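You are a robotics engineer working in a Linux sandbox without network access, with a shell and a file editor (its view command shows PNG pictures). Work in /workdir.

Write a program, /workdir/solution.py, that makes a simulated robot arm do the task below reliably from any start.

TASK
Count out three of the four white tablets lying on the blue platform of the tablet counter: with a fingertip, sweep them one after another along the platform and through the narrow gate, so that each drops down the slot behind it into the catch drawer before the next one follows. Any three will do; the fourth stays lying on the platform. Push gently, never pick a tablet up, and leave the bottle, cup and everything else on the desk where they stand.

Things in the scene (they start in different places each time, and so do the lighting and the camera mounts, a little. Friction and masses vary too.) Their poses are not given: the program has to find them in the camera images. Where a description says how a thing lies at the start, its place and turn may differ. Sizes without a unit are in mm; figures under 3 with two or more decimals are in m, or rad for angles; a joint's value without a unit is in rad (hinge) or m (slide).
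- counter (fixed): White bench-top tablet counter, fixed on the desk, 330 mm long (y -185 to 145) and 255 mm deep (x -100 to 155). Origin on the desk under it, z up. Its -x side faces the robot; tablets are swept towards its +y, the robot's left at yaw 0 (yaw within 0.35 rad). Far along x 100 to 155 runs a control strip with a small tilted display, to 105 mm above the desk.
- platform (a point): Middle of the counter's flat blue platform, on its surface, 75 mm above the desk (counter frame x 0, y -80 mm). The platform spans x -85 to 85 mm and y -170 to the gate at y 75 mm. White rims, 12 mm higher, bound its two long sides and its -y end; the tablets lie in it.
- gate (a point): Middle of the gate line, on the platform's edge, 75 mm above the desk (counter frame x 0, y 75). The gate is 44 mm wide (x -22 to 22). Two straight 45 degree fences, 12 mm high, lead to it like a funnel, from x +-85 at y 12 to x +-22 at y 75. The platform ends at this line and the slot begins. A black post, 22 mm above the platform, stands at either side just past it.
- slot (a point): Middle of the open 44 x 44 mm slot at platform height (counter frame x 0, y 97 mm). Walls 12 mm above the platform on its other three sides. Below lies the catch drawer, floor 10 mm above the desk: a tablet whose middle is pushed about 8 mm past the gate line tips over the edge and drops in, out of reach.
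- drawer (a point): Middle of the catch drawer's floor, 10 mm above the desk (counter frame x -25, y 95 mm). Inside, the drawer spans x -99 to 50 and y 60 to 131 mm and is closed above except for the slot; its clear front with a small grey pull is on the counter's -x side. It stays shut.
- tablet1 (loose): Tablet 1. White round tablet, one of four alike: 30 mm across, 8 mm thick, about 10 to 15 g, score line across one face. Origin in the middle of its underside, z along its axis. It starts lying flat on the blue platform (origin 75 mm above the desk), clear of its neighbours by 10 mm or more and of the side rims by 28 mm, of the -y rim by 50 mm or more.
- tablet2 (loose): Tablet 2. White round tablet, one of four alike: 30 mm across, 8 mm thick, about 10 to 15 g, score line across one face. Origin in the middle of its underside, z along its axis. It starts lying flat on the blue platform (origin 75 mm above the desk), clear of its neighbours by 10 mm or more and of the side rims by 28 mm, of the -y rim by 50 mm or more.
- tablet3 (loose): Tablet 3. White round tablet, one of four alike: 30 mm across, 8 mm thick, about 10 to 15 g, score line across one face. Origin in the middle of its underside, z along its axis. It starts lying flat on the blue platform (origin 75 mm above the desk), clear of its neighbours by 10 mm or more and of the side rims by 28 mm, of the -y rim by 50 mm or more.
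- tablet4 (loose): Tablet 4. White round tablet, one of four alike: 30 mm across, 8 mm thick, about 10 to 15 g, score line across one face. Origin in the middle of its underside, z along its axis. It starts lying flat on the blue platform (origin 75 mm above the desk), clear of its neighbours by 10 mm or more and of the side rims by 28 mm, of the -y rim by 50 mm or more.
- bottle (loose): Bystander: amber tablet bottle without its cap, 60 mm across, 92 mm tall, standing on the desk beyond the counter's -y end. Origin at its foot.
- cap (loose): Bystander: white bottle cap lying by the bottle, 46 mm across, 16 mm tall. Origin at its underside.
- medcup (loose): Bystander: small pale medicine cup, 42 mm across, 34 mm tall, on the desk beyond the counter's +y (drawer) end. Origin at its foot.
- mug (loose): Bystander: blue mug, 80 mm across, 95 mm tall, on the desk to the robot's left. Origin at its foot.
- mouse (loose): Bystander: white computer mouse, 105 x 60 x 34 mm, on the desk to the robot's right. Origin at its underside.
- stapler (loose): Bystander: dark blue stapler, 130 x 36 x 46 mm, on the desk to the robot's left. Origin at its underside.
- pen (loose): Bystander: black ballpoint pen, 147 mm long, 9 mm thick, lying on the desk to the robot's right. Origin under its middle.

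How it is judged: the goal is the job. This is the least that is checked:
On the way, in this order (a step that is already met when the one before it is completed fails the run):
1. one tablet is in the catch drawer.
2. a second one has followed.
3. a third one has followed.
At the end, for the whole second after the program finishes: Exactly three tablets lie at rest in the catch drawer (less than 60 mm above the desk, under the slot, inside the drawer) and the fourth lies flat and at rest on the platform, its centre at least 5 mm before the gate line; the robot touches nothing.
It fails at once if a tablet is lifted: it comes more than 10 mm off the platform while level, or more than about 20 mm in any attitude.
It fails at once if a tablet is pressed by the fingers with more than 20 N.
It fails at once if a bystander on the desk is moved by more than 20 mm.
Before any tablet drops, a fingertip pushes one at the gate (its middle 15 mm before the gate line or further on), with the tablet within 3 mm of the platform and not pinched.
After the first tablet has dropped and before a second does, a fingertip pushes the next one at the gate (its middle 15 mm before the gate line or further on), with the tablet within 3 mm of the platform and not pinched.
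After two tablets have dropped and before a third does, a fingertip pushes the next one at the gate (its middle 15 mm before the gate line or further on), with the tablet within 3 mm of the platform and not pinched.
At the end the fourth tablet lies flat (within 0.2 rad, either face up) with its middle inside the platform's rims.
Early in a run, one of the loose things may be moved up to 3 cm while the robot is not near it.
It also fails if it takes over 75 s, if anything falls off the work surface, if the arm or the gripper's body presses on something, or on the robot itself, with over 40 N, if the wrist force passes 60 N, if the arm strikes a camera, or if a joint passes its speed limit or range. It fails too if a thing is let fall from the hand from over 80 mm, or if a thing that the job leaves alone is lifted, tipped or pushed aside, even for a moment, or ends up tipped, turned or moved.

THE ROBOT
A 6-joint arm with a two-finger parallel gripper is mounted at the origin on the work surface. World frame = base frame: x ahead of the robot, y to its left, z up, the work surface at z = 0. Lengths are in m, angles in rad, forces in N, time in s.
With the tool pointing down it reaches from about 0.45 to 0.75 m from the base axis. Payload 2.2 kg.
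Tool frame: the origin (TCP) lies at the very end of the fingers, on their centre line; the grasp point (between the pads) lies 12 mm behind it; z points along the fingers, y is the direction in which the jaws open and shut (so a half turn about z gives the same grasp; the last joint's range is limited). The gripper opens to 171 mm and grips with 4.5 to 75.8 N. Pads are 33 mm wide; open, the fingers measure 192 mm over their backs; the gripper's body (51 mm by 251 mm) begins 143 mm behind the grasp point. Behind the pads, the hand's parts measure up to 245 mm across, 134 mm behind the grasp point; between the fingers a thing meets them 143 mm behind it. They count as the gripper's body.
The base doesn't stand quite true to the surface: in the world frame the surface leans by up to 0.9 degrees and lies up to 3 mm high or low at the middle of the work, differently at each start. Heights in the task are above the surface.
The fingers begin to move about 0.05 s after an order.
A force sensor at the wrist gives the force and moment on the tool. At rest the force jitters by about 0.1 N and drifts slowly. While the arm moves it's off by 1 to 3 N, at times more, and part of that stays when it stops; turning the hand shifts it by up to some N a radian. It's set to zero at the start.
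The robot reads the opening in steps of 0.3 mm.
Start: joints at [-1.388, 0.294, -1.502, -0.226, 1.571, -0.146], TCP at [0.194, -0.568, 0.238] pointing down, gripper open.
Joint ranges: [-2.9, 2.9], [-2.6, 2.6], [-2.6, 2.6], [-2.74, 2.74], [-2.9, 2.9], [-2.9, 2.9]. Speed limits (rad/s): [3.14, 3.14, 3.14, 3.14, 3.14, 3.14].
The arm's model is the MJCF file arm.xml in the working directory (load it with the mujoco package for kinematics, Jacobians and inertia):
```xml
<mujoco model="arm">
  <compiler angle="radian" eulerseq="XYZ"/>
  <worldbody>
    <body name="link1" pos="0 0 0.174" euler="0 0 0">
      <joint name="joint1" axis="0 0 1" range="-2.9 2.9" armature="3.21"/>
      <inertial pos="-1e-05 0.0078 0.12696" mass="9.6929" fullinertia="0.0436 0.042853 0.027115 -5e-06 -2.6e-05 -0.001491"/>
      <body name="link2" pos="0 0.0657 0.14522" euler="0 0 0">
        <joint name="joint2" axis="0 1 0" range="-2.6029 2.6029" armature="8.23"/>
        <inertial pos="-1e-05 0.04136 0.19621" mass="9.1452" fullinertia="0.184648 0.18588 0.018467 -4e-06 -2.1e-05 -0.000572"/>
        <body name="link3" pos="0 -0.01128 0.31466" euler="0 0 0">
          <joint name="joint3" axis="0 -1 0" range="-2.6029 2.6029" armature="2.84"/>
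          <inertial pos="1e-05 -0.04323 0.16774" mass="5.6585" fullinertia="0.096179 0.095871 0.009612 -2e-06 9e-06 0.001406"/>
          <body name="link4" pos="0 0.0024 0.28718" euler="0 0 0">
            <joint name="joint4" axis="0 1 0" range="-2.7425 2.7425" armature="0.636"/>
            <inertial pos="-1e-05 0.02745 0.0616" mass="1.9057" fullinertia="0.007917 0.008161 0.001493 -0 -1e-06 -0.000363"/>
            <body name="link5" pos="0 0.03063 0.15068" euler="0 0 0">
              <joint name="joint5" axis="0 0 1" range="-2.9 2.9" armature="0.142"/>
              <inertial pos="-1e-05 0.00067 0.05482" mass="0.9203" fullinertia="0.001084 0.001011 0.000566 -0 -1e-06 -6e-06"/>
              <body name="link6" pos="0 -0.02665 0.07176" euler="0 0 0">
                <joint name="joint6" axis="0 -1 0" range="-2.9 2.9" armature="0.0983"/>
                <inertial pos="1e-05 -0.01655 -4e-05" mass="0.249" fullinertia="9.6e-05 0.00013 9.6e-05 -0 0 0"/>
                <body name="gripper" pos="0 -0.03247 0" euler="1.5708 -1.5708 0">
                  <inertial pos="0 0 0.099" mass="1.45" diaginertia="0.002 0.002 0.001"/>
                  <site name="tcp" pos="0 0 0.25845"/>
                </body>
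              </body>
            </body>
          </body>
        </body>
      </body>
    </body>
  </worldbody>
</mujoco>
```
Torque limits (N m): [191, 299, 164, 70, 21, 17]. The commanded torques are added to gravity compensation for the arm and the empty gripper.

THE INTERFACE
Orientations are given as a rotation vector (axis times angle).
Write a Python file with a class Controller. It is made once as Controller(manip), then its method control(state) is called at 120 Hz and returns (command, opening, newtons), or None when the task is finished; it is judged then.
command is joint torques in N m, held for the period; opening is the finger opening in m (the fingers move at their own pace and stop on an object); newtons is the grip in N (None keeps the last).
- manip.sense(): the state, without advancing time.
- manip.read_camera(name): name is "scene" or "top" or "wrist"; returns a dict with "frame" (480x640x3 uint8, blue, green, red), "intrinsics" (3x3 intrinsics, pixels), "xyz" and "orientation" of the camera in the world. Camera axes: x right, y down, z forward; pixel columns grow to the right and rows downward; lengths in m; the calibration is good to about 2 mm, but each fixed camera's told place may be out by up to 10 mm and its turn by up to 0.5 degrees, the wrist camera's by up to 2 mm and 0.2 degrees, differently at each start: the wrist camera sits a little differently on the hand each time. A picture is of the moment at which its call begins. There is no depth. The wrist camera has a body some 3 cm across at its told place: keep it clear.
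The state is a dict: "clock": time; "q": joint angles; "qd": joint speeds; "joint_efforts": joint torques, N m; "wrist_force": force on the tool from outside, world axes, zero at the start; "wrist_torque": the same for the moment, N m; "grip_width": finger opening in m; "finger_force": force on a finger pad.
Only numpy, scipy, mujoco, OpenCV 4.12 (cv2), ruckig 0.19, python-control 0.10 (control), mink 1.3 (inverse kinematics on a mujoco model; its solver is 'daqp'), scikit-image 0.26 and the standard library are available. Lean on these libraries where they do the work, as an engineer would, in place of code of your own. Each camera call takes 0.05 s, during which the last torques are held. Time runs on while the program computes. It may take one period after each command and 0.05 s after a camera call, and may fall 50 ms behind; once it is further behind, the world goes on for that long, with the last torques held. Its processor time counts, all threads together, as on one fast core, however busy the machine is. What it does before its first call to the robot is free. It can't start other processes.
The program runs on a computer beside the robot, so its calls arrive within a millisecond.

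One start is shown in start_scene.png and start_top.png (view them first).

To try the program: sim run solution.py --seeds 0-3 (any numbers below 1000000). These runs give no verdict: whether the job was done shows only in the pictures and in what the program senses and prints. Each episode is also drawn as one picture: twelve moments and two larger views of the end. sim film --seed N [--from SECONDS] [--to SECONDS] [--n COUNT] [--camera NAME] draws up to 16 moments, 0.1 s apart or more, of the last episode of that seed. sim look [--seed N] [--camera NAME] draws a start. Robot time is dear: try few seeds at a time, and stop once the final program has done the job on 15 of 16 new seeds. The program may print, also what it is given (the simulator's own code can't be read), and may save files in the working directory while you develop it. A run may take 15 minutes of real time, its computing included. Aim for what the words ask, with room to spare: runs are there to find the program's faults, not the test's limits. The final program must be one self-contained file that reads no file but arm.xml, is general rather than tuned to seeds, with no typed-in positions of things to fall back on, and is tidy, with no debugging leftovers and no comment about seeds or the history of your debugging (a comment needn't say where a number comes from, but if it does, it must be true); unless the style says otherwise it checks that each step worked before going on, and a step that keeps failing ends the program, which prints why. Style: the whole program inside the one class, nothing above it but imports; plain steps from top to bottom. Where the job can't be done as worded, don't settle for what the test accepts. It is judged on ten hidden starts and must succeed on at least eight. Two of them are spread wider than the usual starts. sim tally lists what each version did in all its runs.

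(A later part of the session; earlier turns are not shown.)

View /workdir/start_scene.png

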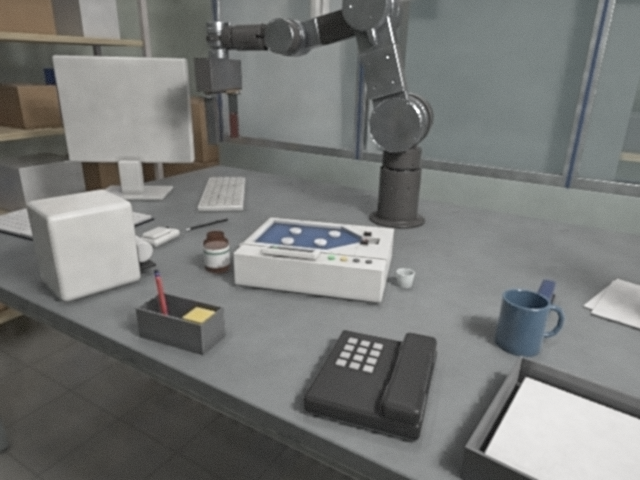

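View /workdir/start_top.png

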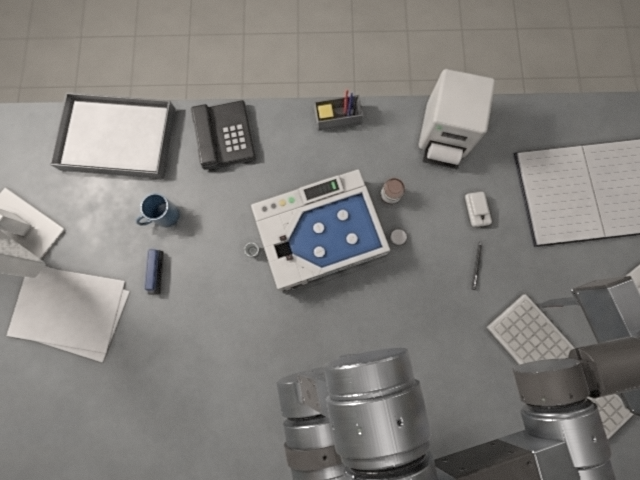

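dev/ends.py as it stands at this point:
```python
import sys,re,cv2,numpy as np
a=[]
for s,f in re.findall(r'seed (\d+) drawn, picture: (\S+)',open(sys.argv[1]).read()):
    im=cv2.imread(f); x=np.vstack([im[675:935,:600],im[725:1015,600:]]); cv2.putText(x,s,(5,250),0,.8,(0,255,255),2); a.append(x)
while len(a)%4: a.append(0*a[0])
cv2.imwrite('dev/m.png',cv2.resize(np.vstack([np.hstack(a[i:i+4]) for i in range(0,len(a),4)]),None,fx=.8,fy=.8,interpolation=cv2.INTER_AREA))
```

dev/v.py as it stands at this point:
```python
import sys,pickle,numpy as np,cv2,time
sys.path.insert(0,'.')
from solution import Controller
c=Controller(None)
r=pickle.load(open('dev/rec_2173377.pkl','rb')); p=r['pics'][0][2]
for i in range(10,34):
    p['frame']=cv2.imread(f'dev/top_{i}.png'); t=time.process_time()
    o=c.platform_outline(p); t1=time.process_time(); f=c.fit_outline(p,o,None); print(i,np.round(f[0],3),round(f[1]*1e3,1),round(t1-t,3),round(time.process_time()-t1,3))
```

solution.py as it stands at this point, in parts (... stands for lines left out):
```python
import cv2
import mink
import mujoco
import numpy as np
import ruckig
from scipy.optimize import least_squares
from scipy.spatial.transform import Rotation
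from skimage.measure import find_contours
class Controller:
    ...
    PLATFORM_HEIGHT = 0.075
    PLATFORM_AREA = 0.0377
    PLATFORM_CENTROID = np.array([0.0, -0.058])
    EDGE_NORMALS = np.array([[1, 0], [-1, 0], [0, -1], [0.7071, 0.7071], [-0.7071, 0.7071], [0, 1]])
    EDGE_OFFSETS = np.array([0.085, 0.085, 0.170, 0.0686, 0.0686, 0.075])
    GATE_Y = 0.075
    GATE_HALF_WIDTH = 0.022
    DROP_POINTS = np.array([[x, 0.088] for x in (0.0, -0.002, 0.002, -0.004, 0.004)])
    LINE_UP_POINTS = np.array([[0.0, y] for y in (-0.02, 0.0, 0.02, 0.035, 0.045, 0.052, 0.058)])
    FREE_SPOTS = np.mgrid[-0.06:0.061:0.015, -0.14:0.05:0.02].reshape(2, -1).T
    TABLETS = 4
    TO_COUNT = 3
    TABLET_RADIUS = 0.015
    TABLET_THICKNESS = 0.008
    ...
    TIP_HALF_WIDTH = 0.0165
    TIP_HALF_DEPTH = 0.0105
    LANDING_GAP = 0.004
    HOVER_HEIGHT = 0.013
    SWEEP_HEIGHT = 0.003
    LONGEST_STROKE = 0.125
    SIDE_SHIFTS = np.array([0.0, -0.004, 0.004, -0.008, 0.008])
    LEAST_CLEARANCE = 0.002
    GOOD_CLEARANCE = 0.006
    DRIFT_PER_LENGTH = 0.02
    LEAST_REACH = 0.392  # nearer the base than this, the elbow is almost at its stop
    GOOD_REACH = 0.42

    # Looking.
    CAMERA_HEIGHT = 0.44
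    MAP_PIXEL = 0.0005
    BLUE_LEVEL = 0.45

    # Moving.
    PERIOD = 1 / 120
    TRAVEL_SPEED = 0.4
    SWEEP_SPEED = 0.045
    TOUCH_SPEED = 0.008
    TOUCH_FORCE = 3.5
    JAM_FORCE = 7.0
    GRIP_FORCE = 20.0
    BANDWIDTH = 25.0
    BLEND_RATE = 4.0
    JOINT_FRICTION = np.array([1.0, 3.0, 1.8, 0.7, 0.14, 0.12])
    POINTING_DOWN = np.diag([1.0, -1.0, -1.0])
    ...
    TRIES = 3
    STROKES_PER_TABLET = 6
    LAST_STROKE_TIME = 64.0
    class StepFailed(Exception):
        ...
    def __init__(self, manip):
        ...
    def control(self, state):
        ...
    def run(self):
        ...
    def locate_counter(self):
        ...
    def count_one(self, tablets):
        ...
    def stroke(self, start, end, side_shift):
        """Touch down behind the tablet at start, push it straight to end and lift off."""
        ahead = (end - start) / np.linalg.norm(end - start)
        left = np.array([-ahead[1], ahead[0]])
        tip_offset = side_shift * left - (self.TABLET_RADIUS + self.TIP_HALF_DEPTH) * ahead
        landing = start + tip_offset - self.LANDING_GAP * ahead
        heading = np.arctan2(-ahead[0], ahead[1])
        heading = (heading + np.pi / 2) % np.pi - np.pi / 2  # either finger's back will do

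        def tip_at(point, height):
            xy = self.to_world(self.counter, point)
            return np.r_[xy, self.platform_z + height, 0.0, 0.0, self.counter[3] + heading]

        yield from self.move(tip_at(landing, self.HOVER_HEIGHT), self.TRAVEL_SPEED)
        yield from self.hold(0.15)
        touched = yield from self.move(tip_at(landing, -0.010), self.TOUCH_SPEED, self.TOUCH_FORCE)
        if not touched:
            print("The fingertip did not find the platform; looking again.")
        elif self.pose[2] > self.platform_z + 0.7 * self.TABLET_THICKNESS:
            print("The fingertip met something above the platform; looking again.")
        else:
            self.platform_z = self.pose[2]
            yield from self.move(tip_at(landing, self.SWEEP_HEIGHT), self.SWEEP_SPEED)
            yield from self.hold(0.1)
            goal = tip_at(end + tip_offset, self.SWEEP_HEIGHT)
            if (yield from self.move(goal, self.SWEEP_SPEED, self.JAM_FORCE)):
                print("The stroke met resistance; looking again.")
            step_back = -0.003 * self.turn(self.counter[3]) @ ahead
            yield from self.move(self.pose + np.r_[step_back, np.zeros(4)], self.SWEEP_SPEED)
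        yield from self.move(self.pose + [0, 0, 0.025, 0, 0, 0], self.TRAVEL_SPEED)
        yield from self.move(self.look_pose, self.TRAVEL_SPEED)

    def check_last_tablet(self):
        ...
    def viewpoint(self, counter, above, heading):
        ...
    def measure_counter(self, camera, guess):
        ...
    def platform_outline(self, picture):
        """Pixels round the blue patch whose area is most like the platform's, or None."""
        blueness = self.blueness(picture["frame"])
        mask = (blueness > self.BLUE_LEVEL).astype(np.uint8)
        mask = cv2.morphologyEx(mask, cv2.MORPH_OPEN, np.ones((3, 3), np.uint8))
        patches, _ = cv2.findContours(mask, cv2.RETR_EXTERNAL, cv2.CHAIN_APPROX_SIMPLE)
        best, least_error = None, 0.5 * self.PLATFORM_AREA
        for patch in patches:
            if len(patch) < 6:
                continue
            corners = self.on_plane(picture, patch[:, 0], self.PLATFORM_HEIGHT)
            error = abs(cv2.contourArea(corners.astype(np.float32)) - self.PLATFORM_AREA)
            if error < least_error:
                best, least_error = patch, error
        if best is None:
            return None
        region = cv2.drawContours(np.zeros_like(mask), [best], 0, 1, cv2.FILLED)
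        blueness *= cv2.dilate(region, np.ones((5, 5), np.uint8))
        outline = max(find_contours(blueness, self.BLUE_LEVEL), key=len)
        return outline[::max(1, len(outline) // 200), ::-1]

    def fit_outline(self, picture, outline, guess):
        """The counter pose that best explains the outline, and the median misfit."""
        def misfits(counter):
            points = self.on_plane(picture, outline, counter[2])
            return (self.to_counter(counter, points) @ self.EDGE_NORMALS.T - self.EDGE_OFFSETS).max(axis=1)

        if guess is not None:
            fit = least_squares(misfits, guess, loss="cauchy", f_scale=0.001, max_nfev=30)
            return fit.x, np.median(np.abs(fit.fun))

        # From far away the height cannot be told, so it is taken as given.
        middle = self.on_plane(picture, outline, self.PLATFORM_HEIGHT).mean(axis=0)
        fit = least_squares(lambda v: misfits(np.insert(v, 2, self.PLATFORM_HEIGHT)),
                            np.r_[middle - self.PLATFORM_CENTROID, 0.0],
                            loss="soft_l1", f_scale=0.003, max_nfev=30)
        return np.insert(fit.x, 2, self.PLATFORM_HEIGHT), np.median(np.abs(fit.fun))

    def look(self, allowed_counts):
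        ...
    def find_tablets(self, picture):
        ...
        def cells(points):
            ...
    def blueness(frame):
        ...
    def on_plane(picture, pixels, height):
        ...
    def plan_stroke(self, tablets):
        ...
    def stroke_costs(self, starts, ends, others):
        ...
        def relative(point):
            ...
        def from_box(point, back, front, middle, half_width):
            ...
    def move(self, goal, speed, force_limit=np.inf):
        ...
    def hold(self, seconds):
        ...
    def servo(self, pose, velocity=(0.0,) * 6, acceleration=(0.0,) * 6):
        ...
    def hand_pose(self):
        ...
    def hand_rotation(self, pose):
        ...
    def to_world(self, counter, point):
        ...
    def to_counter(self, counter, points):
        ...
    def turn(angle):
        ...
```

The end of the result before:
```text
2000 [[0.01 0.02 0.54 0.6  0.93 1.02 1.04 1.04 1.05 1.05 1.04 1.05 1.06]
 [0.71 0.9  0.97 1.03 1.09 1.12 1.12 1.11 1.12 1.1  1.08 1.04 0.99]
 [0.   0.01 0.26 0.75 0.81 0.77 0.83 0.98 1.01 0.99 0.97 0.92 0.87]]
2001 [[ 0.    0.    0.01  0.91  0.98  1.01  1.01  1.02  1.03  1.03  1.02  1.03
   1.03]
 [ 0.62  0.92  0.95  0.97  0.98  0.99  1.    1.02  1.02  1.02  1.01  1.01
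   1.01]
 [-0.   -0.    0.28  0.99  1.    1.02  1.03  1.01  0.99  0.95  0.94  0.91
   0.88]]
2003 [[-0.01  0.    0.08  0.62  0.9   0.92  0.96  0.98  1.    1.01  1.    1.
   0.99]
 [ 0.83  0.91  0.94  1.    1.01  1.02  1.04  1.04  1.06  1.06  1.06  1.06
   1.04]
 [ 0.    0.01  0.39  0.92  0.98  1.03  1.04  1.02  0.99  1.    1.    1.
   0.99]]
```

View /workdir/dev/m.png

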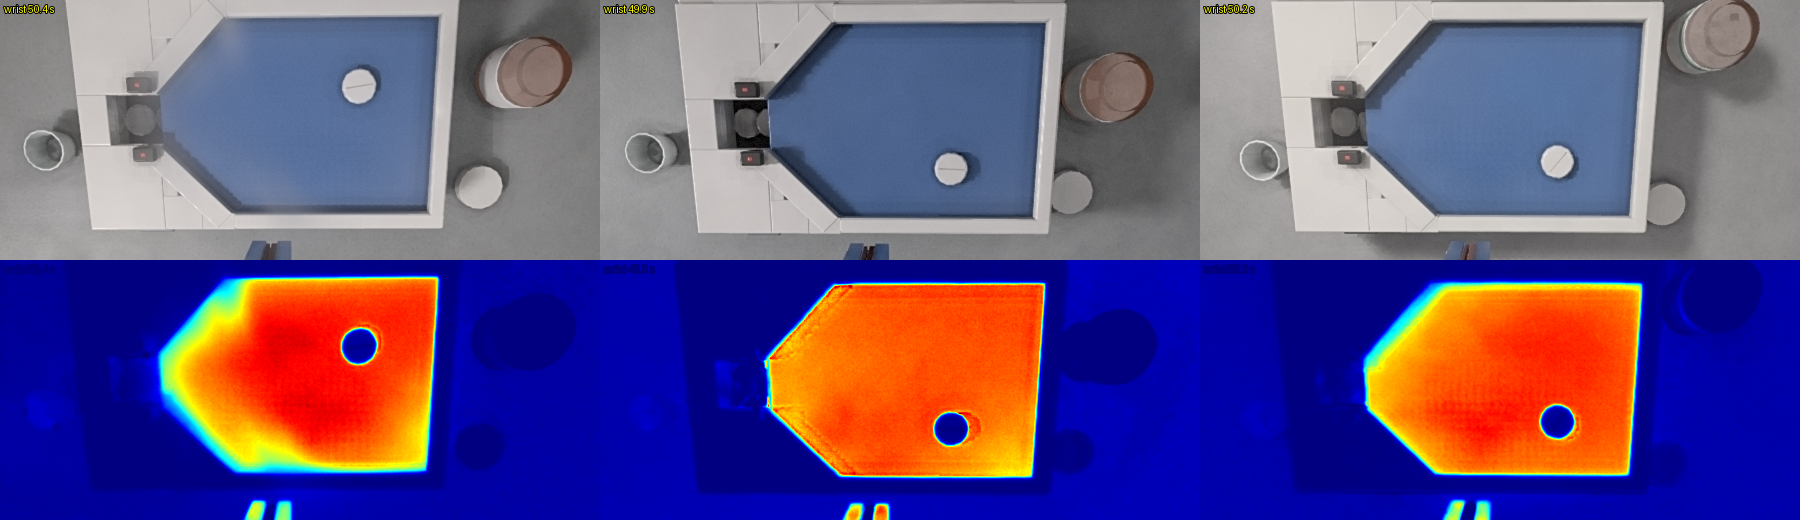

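```bash
cd /workdir; cat solution.py dev/wrap.py > dev/dbg.py; cat dev/dbg.py - > dev/short.py <<'E'

Dbg=Controller
class Controller(Dbg):
    def count_one(s,t):
        a,b,sh=yield from s.plan_stroke(t); yield from s.stroke(a,b,sh); yield from s.look([4]); raise s.StepFailed('enough')
E
sim run dev/short.py --seeds 2000,2003 | tee dev/out.txt
cat > dev/o.py <<'E'
import sys,pickle,glob,numpy as np,cv2
sys.path.insert(0,'.')
from solution import Controller
c=Controller(None); ims=[]
for f in sorted(glob.glob('dev/rec_*.pkl')):
    r=pickle.load(open(f,'rb'))
    if r['seen'] is None: continue
    W=[p[2] for p in r['pics'] if p[0]=='wrist']; out=[]; col=[]
    for p in (W[1],W[3]):
        o=c.platform_outline(p); x,m=c.fit_outline(p,o,r['seen']+[.008,-.008,0,.01]); out.append((x,m))
        im=p['frame'].copy()
        for u,v in o: cv2.circle(im,(round(u),round(v)),1,(0,0,255),-1)
        col.append(im[:330,100:560])
    L=np.array(r['log']); z=L[r['ev'][0][1],9]
    print(f[-11:],[(np.round((x-r['seen'])*1e3,1).tolist(),round(float(m)*1e3,2)) for x,m in out],'z-touch %.1f'%((out[1][0][2]-z)*1e3))
    ims.append(np.vstack(col))
cv2.imwrite('dev/m.png',np.hstack(ims[-2:]+ims[:2]))
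E
python dev/o.py
```

View /workdir/dev/m.png

```text
seed 2000: ran (12.83 s)
  peaks (forces smoothed over 0.04 s; joint_speed as a share of its limit): {'wrist_N': 6.55, 'joint_speed': 0.6}
  printed:
    fit [0.5338 0.0986 0.075  0.0054] 1.36
    fit [ 0.5305  0.0912  0.0785 -0.0012] 0.64
    fit [0.5307 0.0916 0.0756 0.0027] 0.46
    camerr [ 0.4 -0.   0.   0. ]
     t=4.8 see [[28.0, -102.0], [-37.0, -85.5], [31.5, -16.5], [-28.5, -10.0]]
     stroke [-28.5 -10. ] [ 0. 40.] 0.0 z 76.6  | F 2.9 exy 0.8 ez 0.6 | F 0.8 exy 0.3 ez 0.1
     t=11.5 see [[28.0, -102.0], [-37.0, -85.5], [1.0, 40.5], [31.5, -16.0]]
    Stopped: enough
    dev/rec_2184098.pkl
seed 2003: ran (13.22 s)
  peaks (forces smoothed over 0.04 s; joint_speed as a share of its limit): {'wrist_N': 6.25, 'joint_speed': 0.62}
  printed:
    fit [0.4461 0.1251 0.075  0.3516] 1.33
    fit [0.4509 0.1208 0.0715 0.3507] 0.38
    fit [0.4478 0.1201 0.07   0.3552] 0.45
    camerr [-1.7  1.2  0.   0. ]
     t=4.9 see [[-34.0, -99.5], [27.0, 2.0], [-19.5, -15.0], [21.0, -94.5]]
     stroke [27.  2.] [ 0. 52.] 0.0 z 71.9  | F 2.7 exy 0.7 ez 0.9 | F 1.2 exy 0.6 ez 0.1
     t=11.9 see [[0.0, 52.0], [-34.0, -99.5], [21.0, -94.5], [-19.5, -15.0]]
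    Stopped: enough
    dev/rec_2184099.pkl
seed 2000 drawn, picture: /workdir/pics/film_30_2000.png
seed 2003 drawn, picture: /workdir/pics/film_30_2003.png
2 run
2173909.pkl [([3.6, 1.5, -0.3, -5.3], 0.32), ([-0.0, -0.0, -0.0, 0.0], 0.42)] z-touch -2.4
2174921.pkl [([2.5, -2.9, -0.3, -3.0], 0.22), ([-0.0, -0.0, -0.0, 0.0], 0.22)] z-touch 1.8
2174924.pkl [([1.2, 0.5, 0.4, -0.3], 0.23), ([0.0, 0.0, 0.0, -0.0], 0.17)] z-touch 2.9
2174926.pkl [([1.8, 0.5, -0.1, 0.7], 0.53), ([-0.0, 0.0, 0.0, 0.0], 0.35)] z-touch 2.9
2174935.pkl [([-1.3, -1.6, -0.7, 1.4], 0.16), ([0.0, 0.0, 0.0, 0.0], 0.17)] z-touch 2.9
2176765.pkl [([-1.8, -0.2, 1.9, -1.6], 0.2), ([0.0, 0.0, 0.0, -0.0], 0.4)] z-touch 1.7
2176796.pkl [([1.2, 0.6, 0.3, -1.0], 0.23), ([-0.0, -0.0, -0.0, 0.0], 0.18)] z-touch 3.0
2179991.pkl [([-1.6, -1.1, 1.0, -0.3], 0.25), ([-0.0, -0.0, -0.0, -0.0], 0.28)] z-touch 2.7
2181701.pkl [([-1.6, -1.1, 1.0, -0.3], 0.25), ([-0.0, -0.0, -0.0, -0.0], 0.28)] z-touch 2.7
2184098.pkl [([-0.2, -0.4, 2.9, -3.8], 0.64), ([0.0, -0.0, -0.0, 0.0], 0.46)] z-touch -1.0
2184099.pkl [([3.2, 0.7, 1.6, -4.5], 0.38), ([-0.0, -0.0, -0.0, 0.0], 0.45)] z-touch -2.0
```

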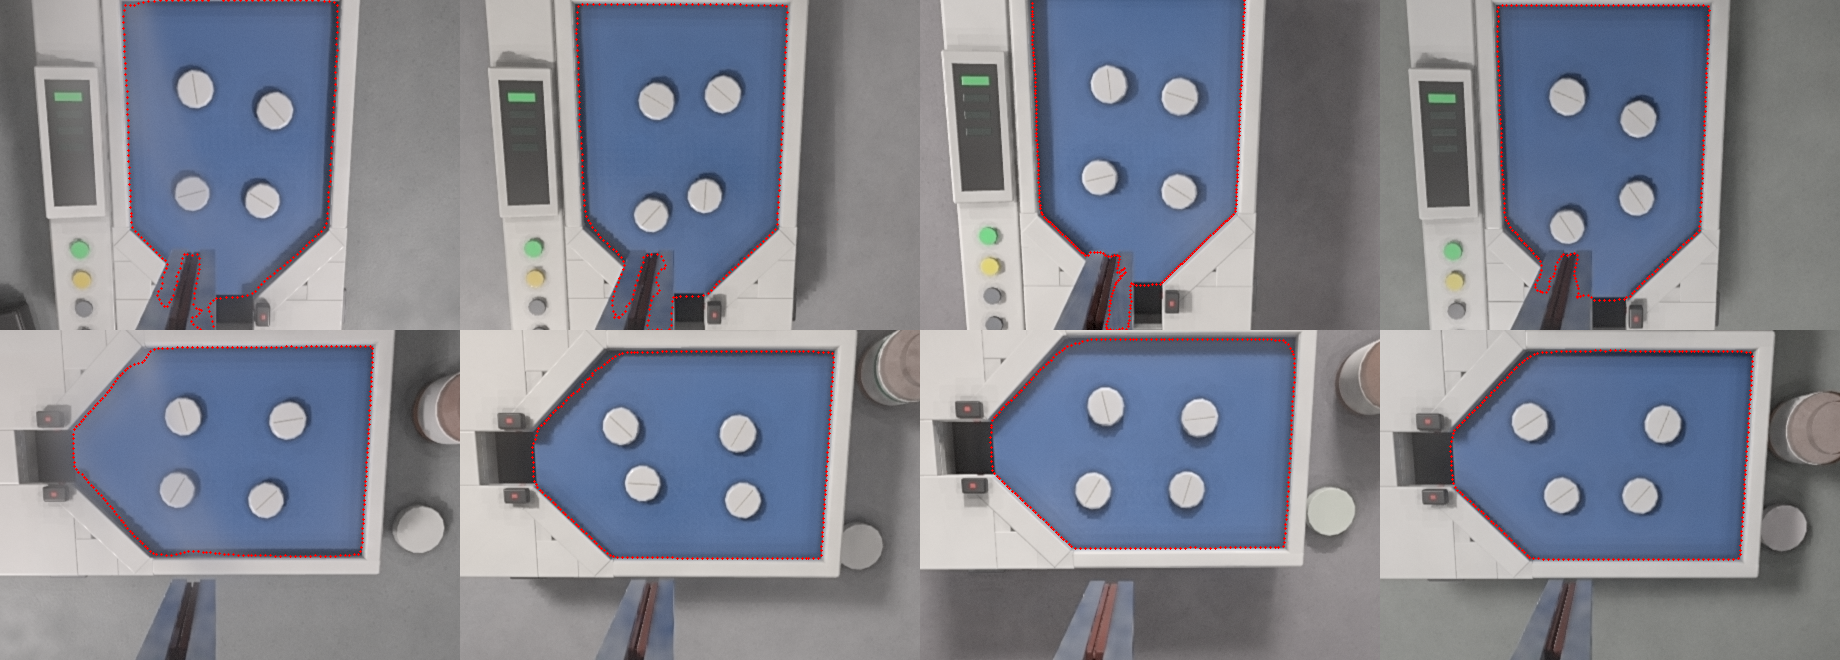

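```bash
cd /workdir; cp solution.py dev/old.py; python - <<'E'
s=open('solution.py').read()
def rep(a,b):
    global s
    assert s.count(a)==1,a
    s=s.replace(a,b)
rep('''        """Pixels round the blue patch whose area is most like the platform's, or None."""
        blueness = self.blueness(picture["frame"])
''','''        """Pixels round the blue patch within reach whose area is most like the platform's, or None."""
        # Shadow and glare weaken the blue, so each pixel is judged against the bluest one nearby.
        blueness = self.blueness(picture["frame"])
        blueness /= np.clip(cv2.dilate(blueness, np.ones((5, 5), np.uint8)), 0.5, 1.0)
''')
rep("            if error < least_error:","            if error < least_error and np.linalg.norm(corners, axis=1).min() < self.MOST_REACH:")
rep("    GOOD_REACH = 0.42\n","    GOOD_REACH = 0.42\n    MOST_REACH = 0.75\n")
rep("""            fit = least_squares(misfits, guess, loss="cauchy", f_scale=0.001, max_nfev=30)
""","""            outline = outline[np.abs(misfits(guess)) < 0.03]  # the fingers mirror the blue
            fit = least_squares(misfits, guess, loss="cauchy", f_scale=0.001, max_nfev=30)
""") if False else None
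open('solution.py','w').write(s)
E
python dev/o.py; python dev/v.py | awk '{printf "%s ", $(NF-2)}'; echo
cat > dev/gl.py <<'E'
import sys,pickle,glob,numpy as np,cv2
sys.path[:0]=['.','dev']
import solution,old
rng=np.random.default_rng(0); yy,xx=np.mgrid[:480,:640]
R=[pickle.load(open(f,'rb')) for f in sorted(glob.glob('dev/rec_*.pkl'))]; R=[r for r in R if r['seen'] is not None]
for mod in (old,solution):
  c=mod.Controller(None)
  for amp in (0,.15,.3):
    rng=np.random.default_rng(0); E=[]; bad=0; wrong=0;n=0
    for r in R:
      W=[p[2] for p in r['pics'] if p[0]=='wrist']; c.counter_as_seen=r['seen']
      for k in (1,3):
        x0,_=c.fit_outline(W[k],c.platform_outline(W[k]),r['seen'])
        for _ in range(5):
          p=dict(W[k]); g=amp*np.exp(-((xx-rng.uniform(150,450))**2+(yy-rng.uniform(0,250))**2)/2/90**2)[...,None]
          p['frame']=(p['frame']*(1-g)+210*g).astype(np.uint8); o=c.platform_outline(p); n+=1
          if o is None: bad+=1; continue
          x,m=c.fit_outline(p,o,x0+np.r_[rng.uniform(-.015,.015,2),0,rng.uniform(-.02,.02)]); bad+=m>.0015; E.append(np.linalg.norm(x[:2]-x0[:2]))
          if k==3: wrong+=len(c.find_tablets(p))!=4
    print(mod.__name__,amp,n,'rejected',bad,'wrongcount',wrong,'err mm',np.round(np.percentile(E,[50,95,100])*1e3,2))
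E
python dev/gl.py
```

View /workdir/dev/m.png

```text
2173909.pkl [([3.9, 1.0, 4.4, -1.2], 15.22), ([1.0, 1.0, 5.1, -2.4], 0.21)] z-touch 2.6
2174921.pkl [([3.2, -2.5, 3.8, -5.0], 1.15), ([0.6, 0.6, 2.9, -3.9], 0.15)] z-touch 4.8
2174924.pkl [([1.3, 0.5, 1.1, -1.8], 0.43), ([-0.0, 0.0, 0.5, -0.9], 0.16)] z-touch 3.4
2174926.pkl [([2.0, 1.0, 2.9, -0.8], 0.56), ([0.5, 0.2, 2.4, -0.9], 0.36)] z-touch 5.3
2174935.pkl [([-1.2, -1.4, -0.5, 0.8], 4.25), ([-0.0, -0.1, 0.2, 0.5], 0.18)] z-touch 3.2
2176765.pkl [([-1.2, 2.4, 3.6, -3.6], 1.75), ([0.1, 0.7, 2.9, -0.7], 0.19)] z-touch 4.6
2176796.pkl [([1.3, 0.6, 1.1, -3.2], 0.54), ([-0.0, 0.0, 0.5, -1.1], 0.2)] z-touch 3.5
2179991.pkl [([-1.3, -0.6, 1.1, -1.0], 0.91), ([-0.1, -0.0, 0.4, 0.9], 0.25)] z-touch 3.1
2181701.pkl [([-1.3, -0.6, 1.1, -1.0], 0.91), ([-0.1, -0.0, 0.4, 0.9], 0.25)] z-touch 3.0
2184098.pkl [([-0.5, 0.5, 8.3, -0.9], 21.86), ([-0.6, 1.6, 7.2, -1.2], 0.33)] z-touch 6.3
2184099.pkl [([3.7, 1.1, 5.2, -7.1], 1.34), ([0.7, 1.2, 4.2, -4.7], 0.23)] z-touch 2.2
0.6 1.5 1.1 0.4 0.4 1.1 1.7 0.5 0.6 1.4 1.3 0.7 0.7 1.6 0.8 1.0 1.3 2.1 1.8 1.0 0.5 2.4 0.8 1.8 
old 0 110 rejected 1 wrongcount 0 err mm [ 0.    0.   88.42]
old 0.15 110 rejected 0 wrongcount 0 err mm [0.25 0.64 1.85]
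old 0.3 110 rejected 0 wrongcount 0 err mm [0.5  1.41 9.75]
solution 0 110 rejected 14 wrongcount 0 err mm [  0.     1.99 170.1 ]
solution 0.15 110 rejected 36 wrongcount 0 err mm [1.000e-01 4.600e-01 1.704e+02]
solution 0.3 110 rejected 40 wrongcount 0 err mm [  0.18   5.39 170.08]
```

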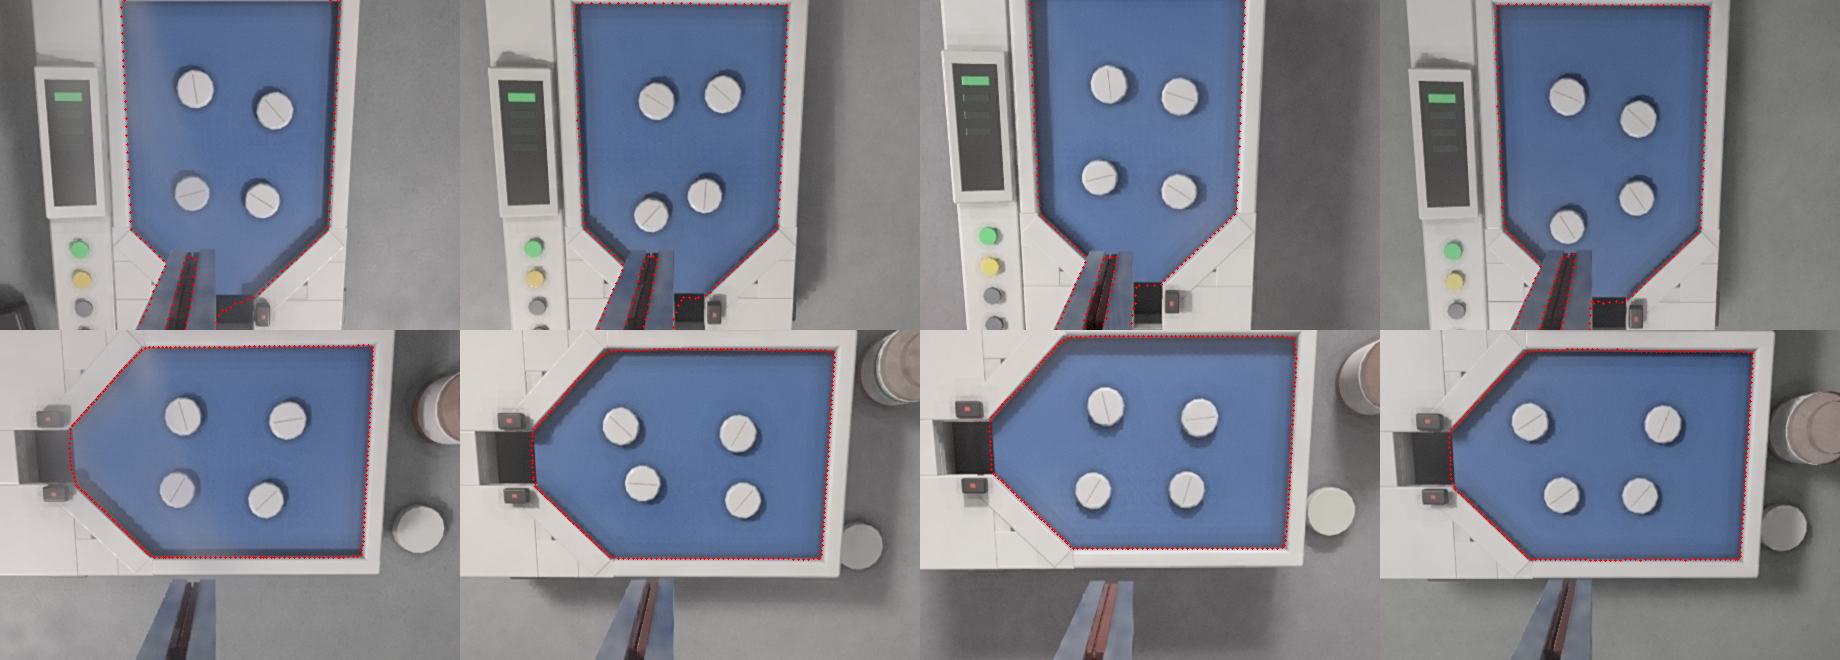

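```bash
cd /workdir; python - <<'E'
s=open('solution.py').read()
def rep(a,b):
    global s
    assert s.count(a)==1,a
    s=s.replace(a,b)
rep('''0.5, 1.0)
''','''0.5, 1.0)
        fingers = self.finger_mask(picture)
        blueness[fingers > 0] = 0
''')
rep('''        return outline[::max(1, len(outline) // 200), ::-1]
''','''        rows, columns = outline.round().astype(int).T
        outline = outline[cv2.dilate(fingers, np.ones((7, 7), np.uint8))[rows, columns] == 0]
        return outline[::max(1, len(outline) // 200), ::-1]

    def finger_mask(self, picture):
        """The pixels covered by the shut fingers, whose metal mirrors the blue."""
        box = [[x, y, z] for x in (-0.021, 0.021) for y in (-0.016, 0.016) for z in (0.003, -0.14)]
        hand = self.hand_pose()
        corners = hand[:3] + box @ self.hand_rotation(hand).T - picture["xyz"]
        rays = Rotation.from_rotvec(picture["orientation"]).inv().apply(corners) @ picture["intrinsics"].T
        hull = cv2.convexHull((rays[:, :2] / rays[:, 2:]).astype(np.int32))
        return cv2.fillConvexPoly(np.zeros(picture["frame"].shape[:2], np.uint8), hull, 1)
''')
rep('''            fit = least_squares(misfits, guess, loss="cauchy", f_scale=0.001, max_nfev=30)
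''','''            coarse = least_squares(misfits, guess, loss="soft_l1", f_scale=0.005, max_nfev=15)
            fit = least_squares(misfits, coarse.x, loss="cauchy", f_scale=0.001, max_nfev=15)
''')
open('solution.py','w').write(s)
for f,a,b in (('dev/o.py',"        o=c.platform_outline(p);","        c.hand_pose=lambda:p['hand']; o=c.platform_outline(p);"),
  ('dev/gl.py',"        x0,_=","        c.hand_pose=lambda:W[k]['hand']\n        x0,_=")):
    t=open(f).read().replace(a,b).replace("W=[p[2] for p in r['pics'] if p[0]=='wrist']","LL=np.array(r['log']); W=[dict(p[2],hand=LL[np.abs(LL[:,0]-p[1]).argmin(),7:13]) for p in r['pics'] if p[0]=='wrist']")
    open(f,'w').write(t)
t=open('dev/v.py').read().replace("for i in range(10,34)","c.hand_pose=lambda:np.array(r['log'])[0,7:13]\nfor i in range(10,34)"); open('dev/v.py','w').write(t)
E
python dev/o.py; python dev/v.py | awk '{printf "%s ", $(NF-2)}'; echo; python dev/gl.py
```

View /workdir/dev/m.png

```text
2173909.pkl [([3.9, 0.7, 4.4, -0.5], 0.12), ([1.0, 1.0, 5.1, -2.4], 0.21)] z-touch 2.6
2174921.pkl [([3.0, -2.6, 3.1, -4.1], 0.27), ([0.6, 0.6, 2.9, -3.9], 0.15)] z-touch 4.8
2174924.pkl [([1.2, 0.5, 0.9, -1.2], 0.2), ([-0.0, 0.0, 0.5, -0.9], 0.16)] z-touch 3.4
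2174926.pkl [([2.1, 0.9, 2.8, -1.4], 0.4), ([0.5, 0.2, 2.3, -1.1], 0.36)] z-touch 5.3
2174935.pkl [([-1.3, -1.6, -0.5, 1.4], 0.14), ([-0.0, -0.1, 0.2, 0.5], 0.18)] z-touch 3.2
2176765.pkl [([-1.4, 1.9, 3.6, -2.4], 0.25), ([0.1, 0.7, 2.9, -0.7], 0.19)] z-touch 4.6
2176796.pkl [([1.2, 0.6, 0.8, -2.3], 0.17), ([-0.0, 0.0, 0.5, -1.1], 0.2)] z-touch 3.5
2179991.pkl [([-1.5, -1.0, 1.1, -0.0], 0.16), ([-0.1, -0.0, 0.4, 0.9], 0.25)] z-touch 3.1
2181701.pkl [([-1.5, -1.0, 1.1, -0.0], 0.16), ([-0.1, -0.0, 0.4, 0.9], 0.25)] z-touch 3.0
2184098.pkl [([-0.7, 0.2, 7.9, 1.0], 0.22), ([-0.6, 1.6, 7.2, -1.2], 0.33)] z-touch 6.3
2184099.pkl [([3.6, 1.0, 4.9, -6.1], 0.17), ([0.7, 1.2, 4.2, -4.7], 0.23)] z-touch 2.2
0.6 1.5 1.1 0.4 0.4 1.1 1.7 0.5 0.6 1.4 1.3 0.7 0.7 1.6 0.8 1.0 1.3 2.1 1.8 1.0 0.5 2.4 0.8 1.8 
old 0 110 rejected 1 wrongcount 0 err mm [ 0.    0.   88.42]
old 0.15 110 rejected 0 wrongcount 0 err mm [0.25 0.64 1.85]
old 0.3 110 rejected 0 wrongcount 0 err mm [0.5  1.41 9.75]
solution 0 110 rejected 0 wrongcount 0 err mm [0. 0. 0.]
solution 0.15 110 rejected 0 wrongcount 0 err mm [0.1  0.3  0.64]
solution 0.3 110 rejected 0 wrongcount 0 err mm [0.15 0.54 0.92]
```

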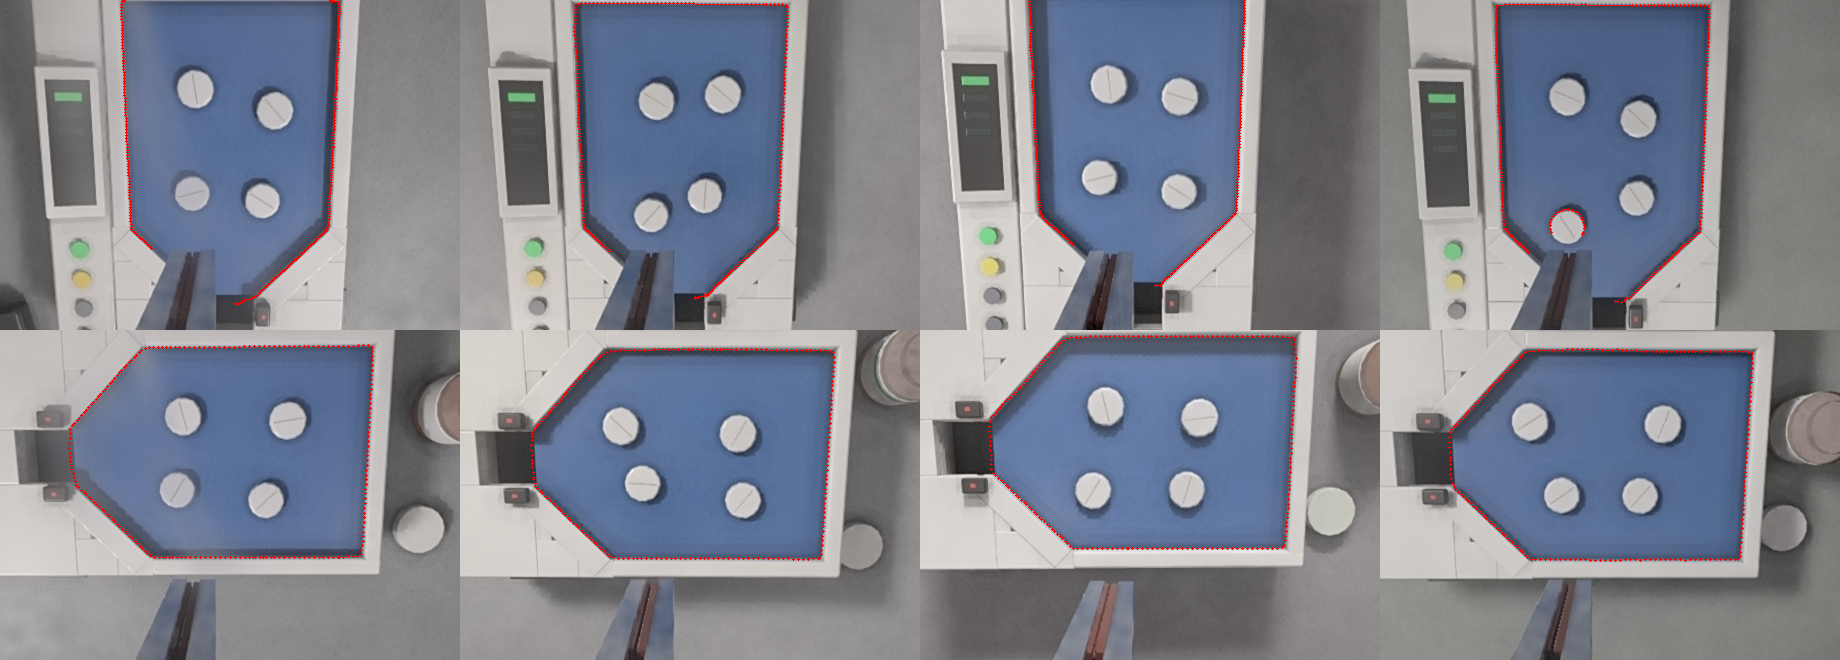

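```bash
cd /workdir; sed -i 's/tip_at(landing, -0.010)/tip_at(landing, -0.014)/' solution.py; sim run solution.py --seeds 3000-3007 > dev/f1.txt; grep -v "drawn\|printed\|[12] counted" dev/f1.txt; python dev/ends.py dev/f1.txt
```

View /workdir/dev/m.png

```text
seed 3000: ran (50.44 s)
  peaks (forces smoothed over 0.04 s; joint_speed as a share of its limit): {'wrist_N': 6.64, 'joint_speed': 0.6}
    3 counted at 46.9 s
    Done: three tablets went down the slot and one lies on the platform.
seed 3001: ran (50.28 s, 0.06 s of it while the program computed)
  peaks (forces smoothed over 0.04 s; joint_speed as a share of its limit): {'wrist_N': 5.74, 'joint_speed': 0.62}
    3 counted at 46.7 s
    Done: three tablets went down the slot and one lies on the platform.
seed 3002: ran (49.58 s)
  peaks (forces smoothed over 0.04 s; joint_speed as a share of its limit): {'wrist_N': 6.35, 'joint_speed': 0.61}
    3 counted at 46.0 s
    Done: three tablets went down the slot and one lies on the platform.
seed 3003: ran (49.91 s)
  peaks (forces smoothed over 0.04 s; joint_speed as a share of its limit): {'wrist_N': 6.39, 'joint_speed': 0.61}
    3 counted at 46.4 s
    Done: three tablets went down the slot and one lies on the platform.
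seed 3004: ran (50.52 s)
  peaks (forces smoothed over 0.04 s; joint_speed as a share of its limit): {'wrist_N': 6.02, 'joint_speed': 0.61}
    3 counted at 47.0 s
    Done: three tablets went down the slot and one lies on the platform.
seed 3005: ran (49.64 s)
  peaks (forces smoothed over 0.04 s; joint_speed as a share of its limit): {'wrist_N': 6.0, 'joint_speed': 0.61}
    3 counted at 46.1 s
    Done: three tablets went down the slot and one lies on the platform.
seed 3006: ran (43.98 s)
  peaks (forces smoothed over 0.04 s; joint_speed as a share of its limit): {'wrist_N': 7.6, 'joint_speed': 0.61}
    3 counted at 40.4 s
    Done: three tablets went down the slot and one lies on the platform.
seed 3007: ran (50.33 s)
  peaks (forces smoothed over 0.04 s; joint_speed as a share of its limit): {'wrist_N': 5.29, 'joint_speed': 0.61}
    3 counted at 46.8 s
    Done: three tablets went down the slot and one lies on the platform.
8 run
```

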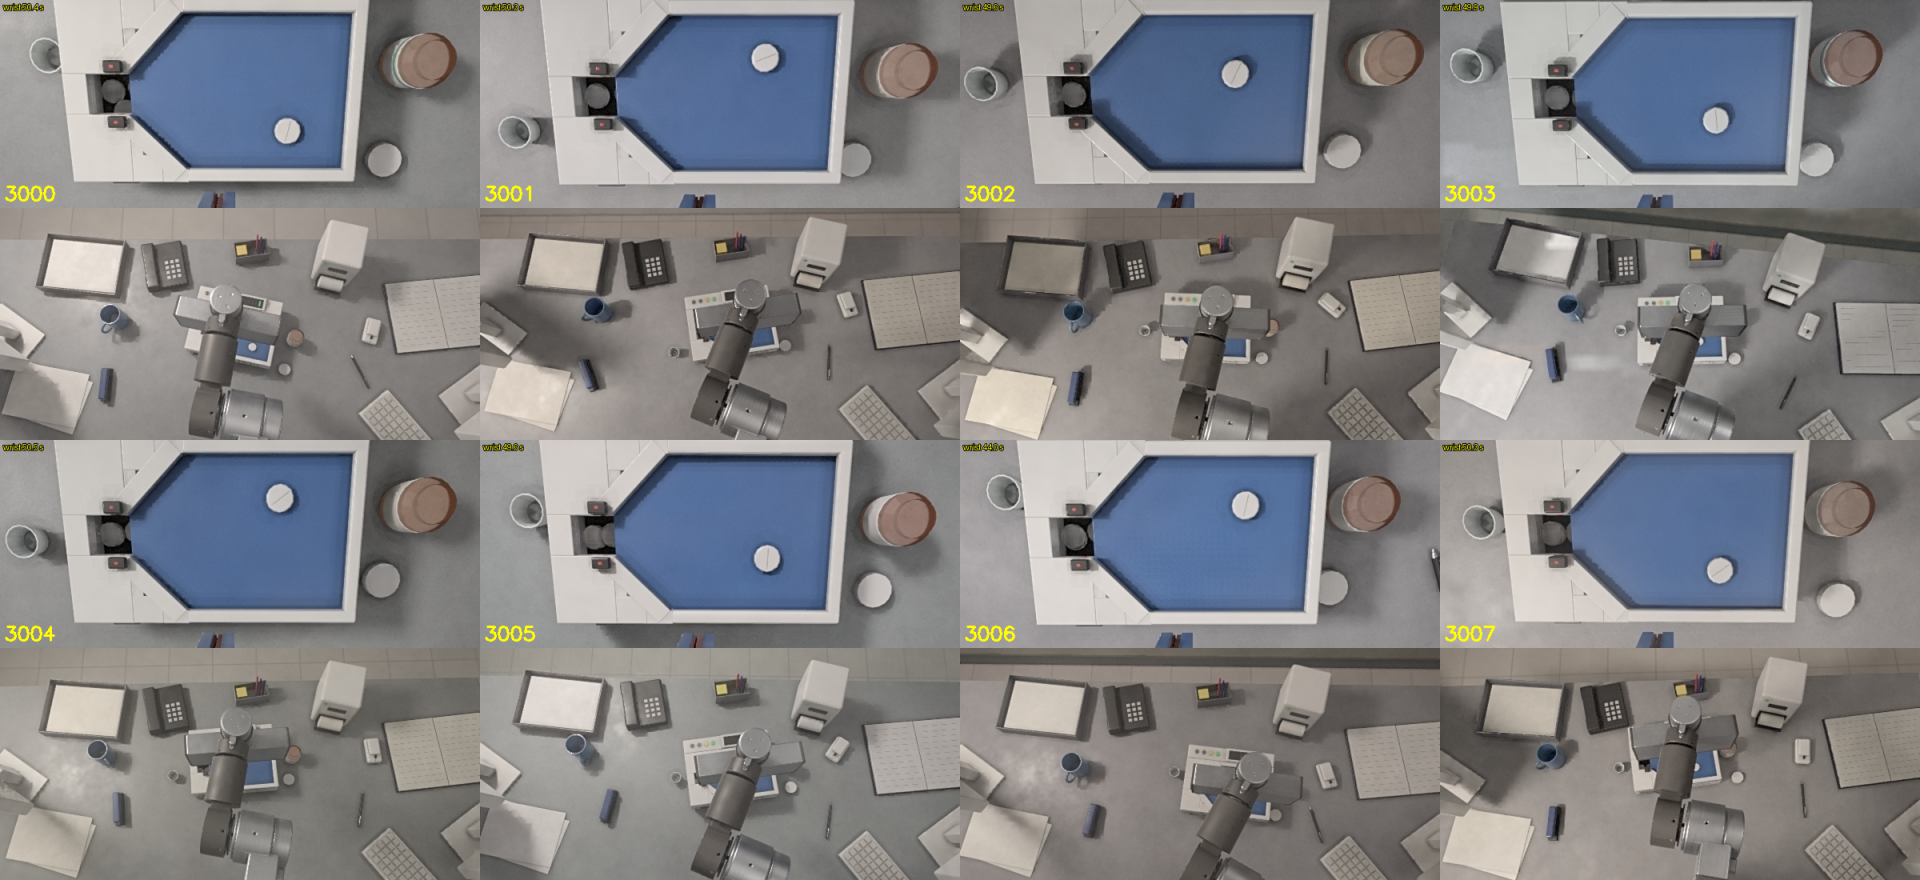

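```bash
cd /workdir; sim run solution.py --seeds 3008-3015 > dev/f2.txt; grep -v "drawn\|printed\|[12] counted" dev/f2.txt; python dev/ends.py dev/f2.txt; sim tally
```

View /workdir/dev/m.png

```text
seed 3008: ran (50.51 s)
  peaks (forces smoothed over 0.04 s; joint_speed as a share of its limit): {'wrist_N': 8.0, 'joint_speed': 0.62}
    3 counted at 47.0 s
    Done: three tablets went down the slot and one lies on the platform.
seed 3009: ran (48.83 s, 0.06 s of it while the program computed)
  peaks (forces smoothed over 0.04 s; joint_speed as a share of its limit): {'wrist_N': 8.58, 'joint_speed': 0.6}
    3 counted at 45.3 s
    Done: three tablets went down the slot and one lies on the platform.
seed 3010: ran (50.01 s)
  peaks (forces smoothed over 0.04 s; joint_speed as a share of its limit): {'wrist_N': 6.08, 'joint_speed': 0.59}
    3 counted at 46.5 s
    Done: three tablets went down the slot and one lies on the platform.
seed 3011: ran (50.92 s)
  peaks (forces smoothed over 0.04 s; joint_speed as a share of its limit): {'wrist_N': 6.2, 'joint_speed': 0.6}
    3 counted at 47.4 s
    Done: three tablets went down the slot and one lies on the platform.
seed 3012: ran (50.43 s)
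  peaks (forces smoothed over 0.04 s; joint_speed as a share of its limit): {'wrist_N': 6.24, 'joint_speed': 0.59}
    3 counted at 46.9 s
    Done: three tablets went down the slot and one lies on the platform.
seed 3013: ran (50.07 s)
  peaks (forces smoothed over 0.04 s; joint_speed as a share of its limit): {'wrist_N': 4.62, 'joint_speed': 0.61}
    3 counted at 46.5 s
    Done: three tablets went down the slot and one lies on the platform.
seed 3014: ran (50.22 s)
  peaks (forces smoothed over 0.04 s; joint_speed as a share of its limit): {'wrist_N': 6.17, 'joint_speed': 0.64}
    3 counted at 46.7 s
    Done: three tablets went down the slot and one lies on the platform.
seed 3015: ran (49.91 s)
  peaks (forces smoothed over 0.04 s; joint_speed as a share of its limit): {'wrist_N': 7.07, 'joint_speed': 0.61}
    3 counted at 46.4 s
    Done: three tablets went down the slot and one lies on the platform.
8 run
version 1, dev/probe0.py: 1 runs, on seeds 1; peak wrist force 3 N, highest fall 0 mm, largest shift of a thing to be left alone 0 mm
version 2, dev/dbg.py: 1 runs, on seeds 1; peak wrist force 3 N, highest fall 0 mm, largest shift of a thing to be left alone 0 mm
version 3, dev/dbg.py: 1 runs, on seeds 1; peak wrist force 13 N, highest fall 32 mm, largest shift of a thing to be left alone 0 mm
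version 4, dev/dbg.py: 4 runs, on seeds 15-18; peak wrist force 8 N, highest fall 35 mm, largest shift of a thing to be left alone 0 mm
version 5, dev/dbg.py: 2 runs, on seeds 13,18; peak wrist force 6 N, highest fall 32 mm, largest shift of a thing to be left alone 0 mm
version 6, solution.py: 8 runs, on seeds 1000-1007; peak wrist force 8 N, highest fall 35 mm, largest shift of a thing to be left alone 0 mm
version 7, dev/fault.py: 1 runs, on seeds 21; peak wrist force 6 N, highest fall 30 mm, largest shift of a thing to be left alone 0 mm
version 8, dev/near.py: 1 runs, on seeds 21; peak wrist force 2 N, highest fall 0 mm, largest shift of a thing to be left alone 0 mm
version 9, dev/fault.py: 1 runs, on seeds 21; peak wrist force 7 N, highest fall 29 mm, largest shift of a thing to be left alone 0 mm
version 10, solution.py: 8 runs, on seeds 2000-2007; peak wrist force 9 N, highest fall 34 mm, largest shift of a thing to be left alone 0 mm
version 11, dev/short.py: 2 runs, on seeds 2000,2003; peak wrist force 6 N, highest fall 0 mm, largest shift of a thing to be left alone 0 mm
version 12, solution.py as it stands: 16 runs, on seeds 3000-3015; peak wrist force 9 N, highest fall 35 mm, largest shift of a thing to be left alone 0 mm
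```

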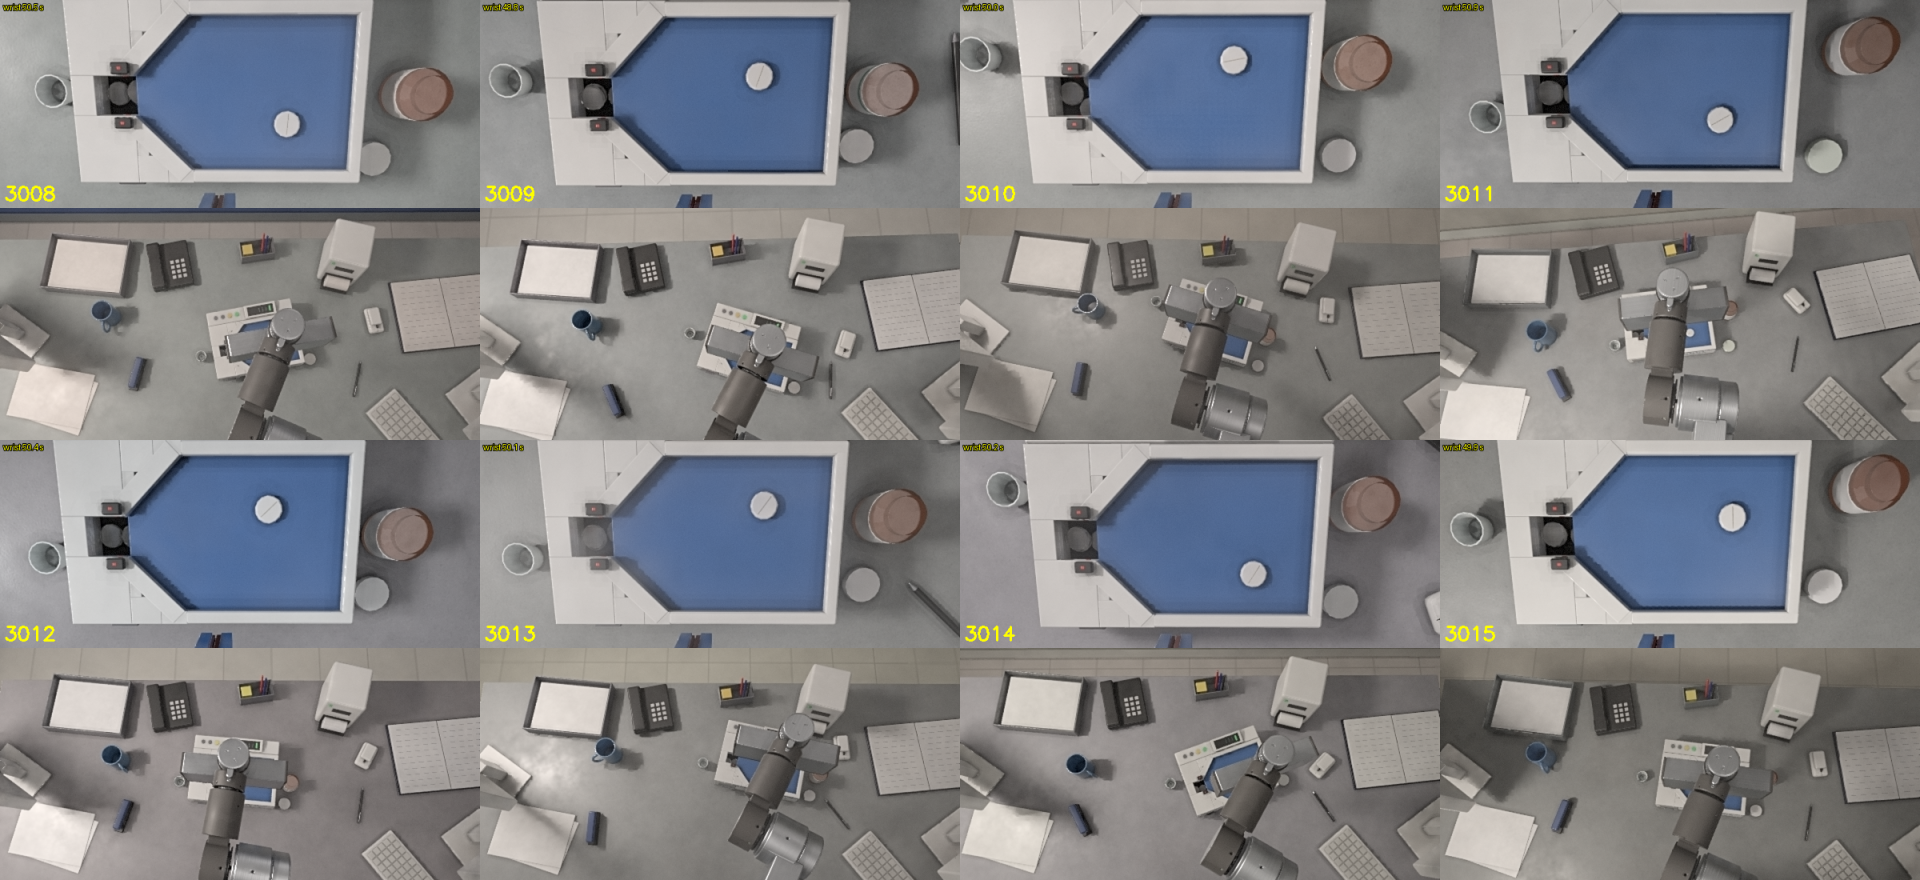

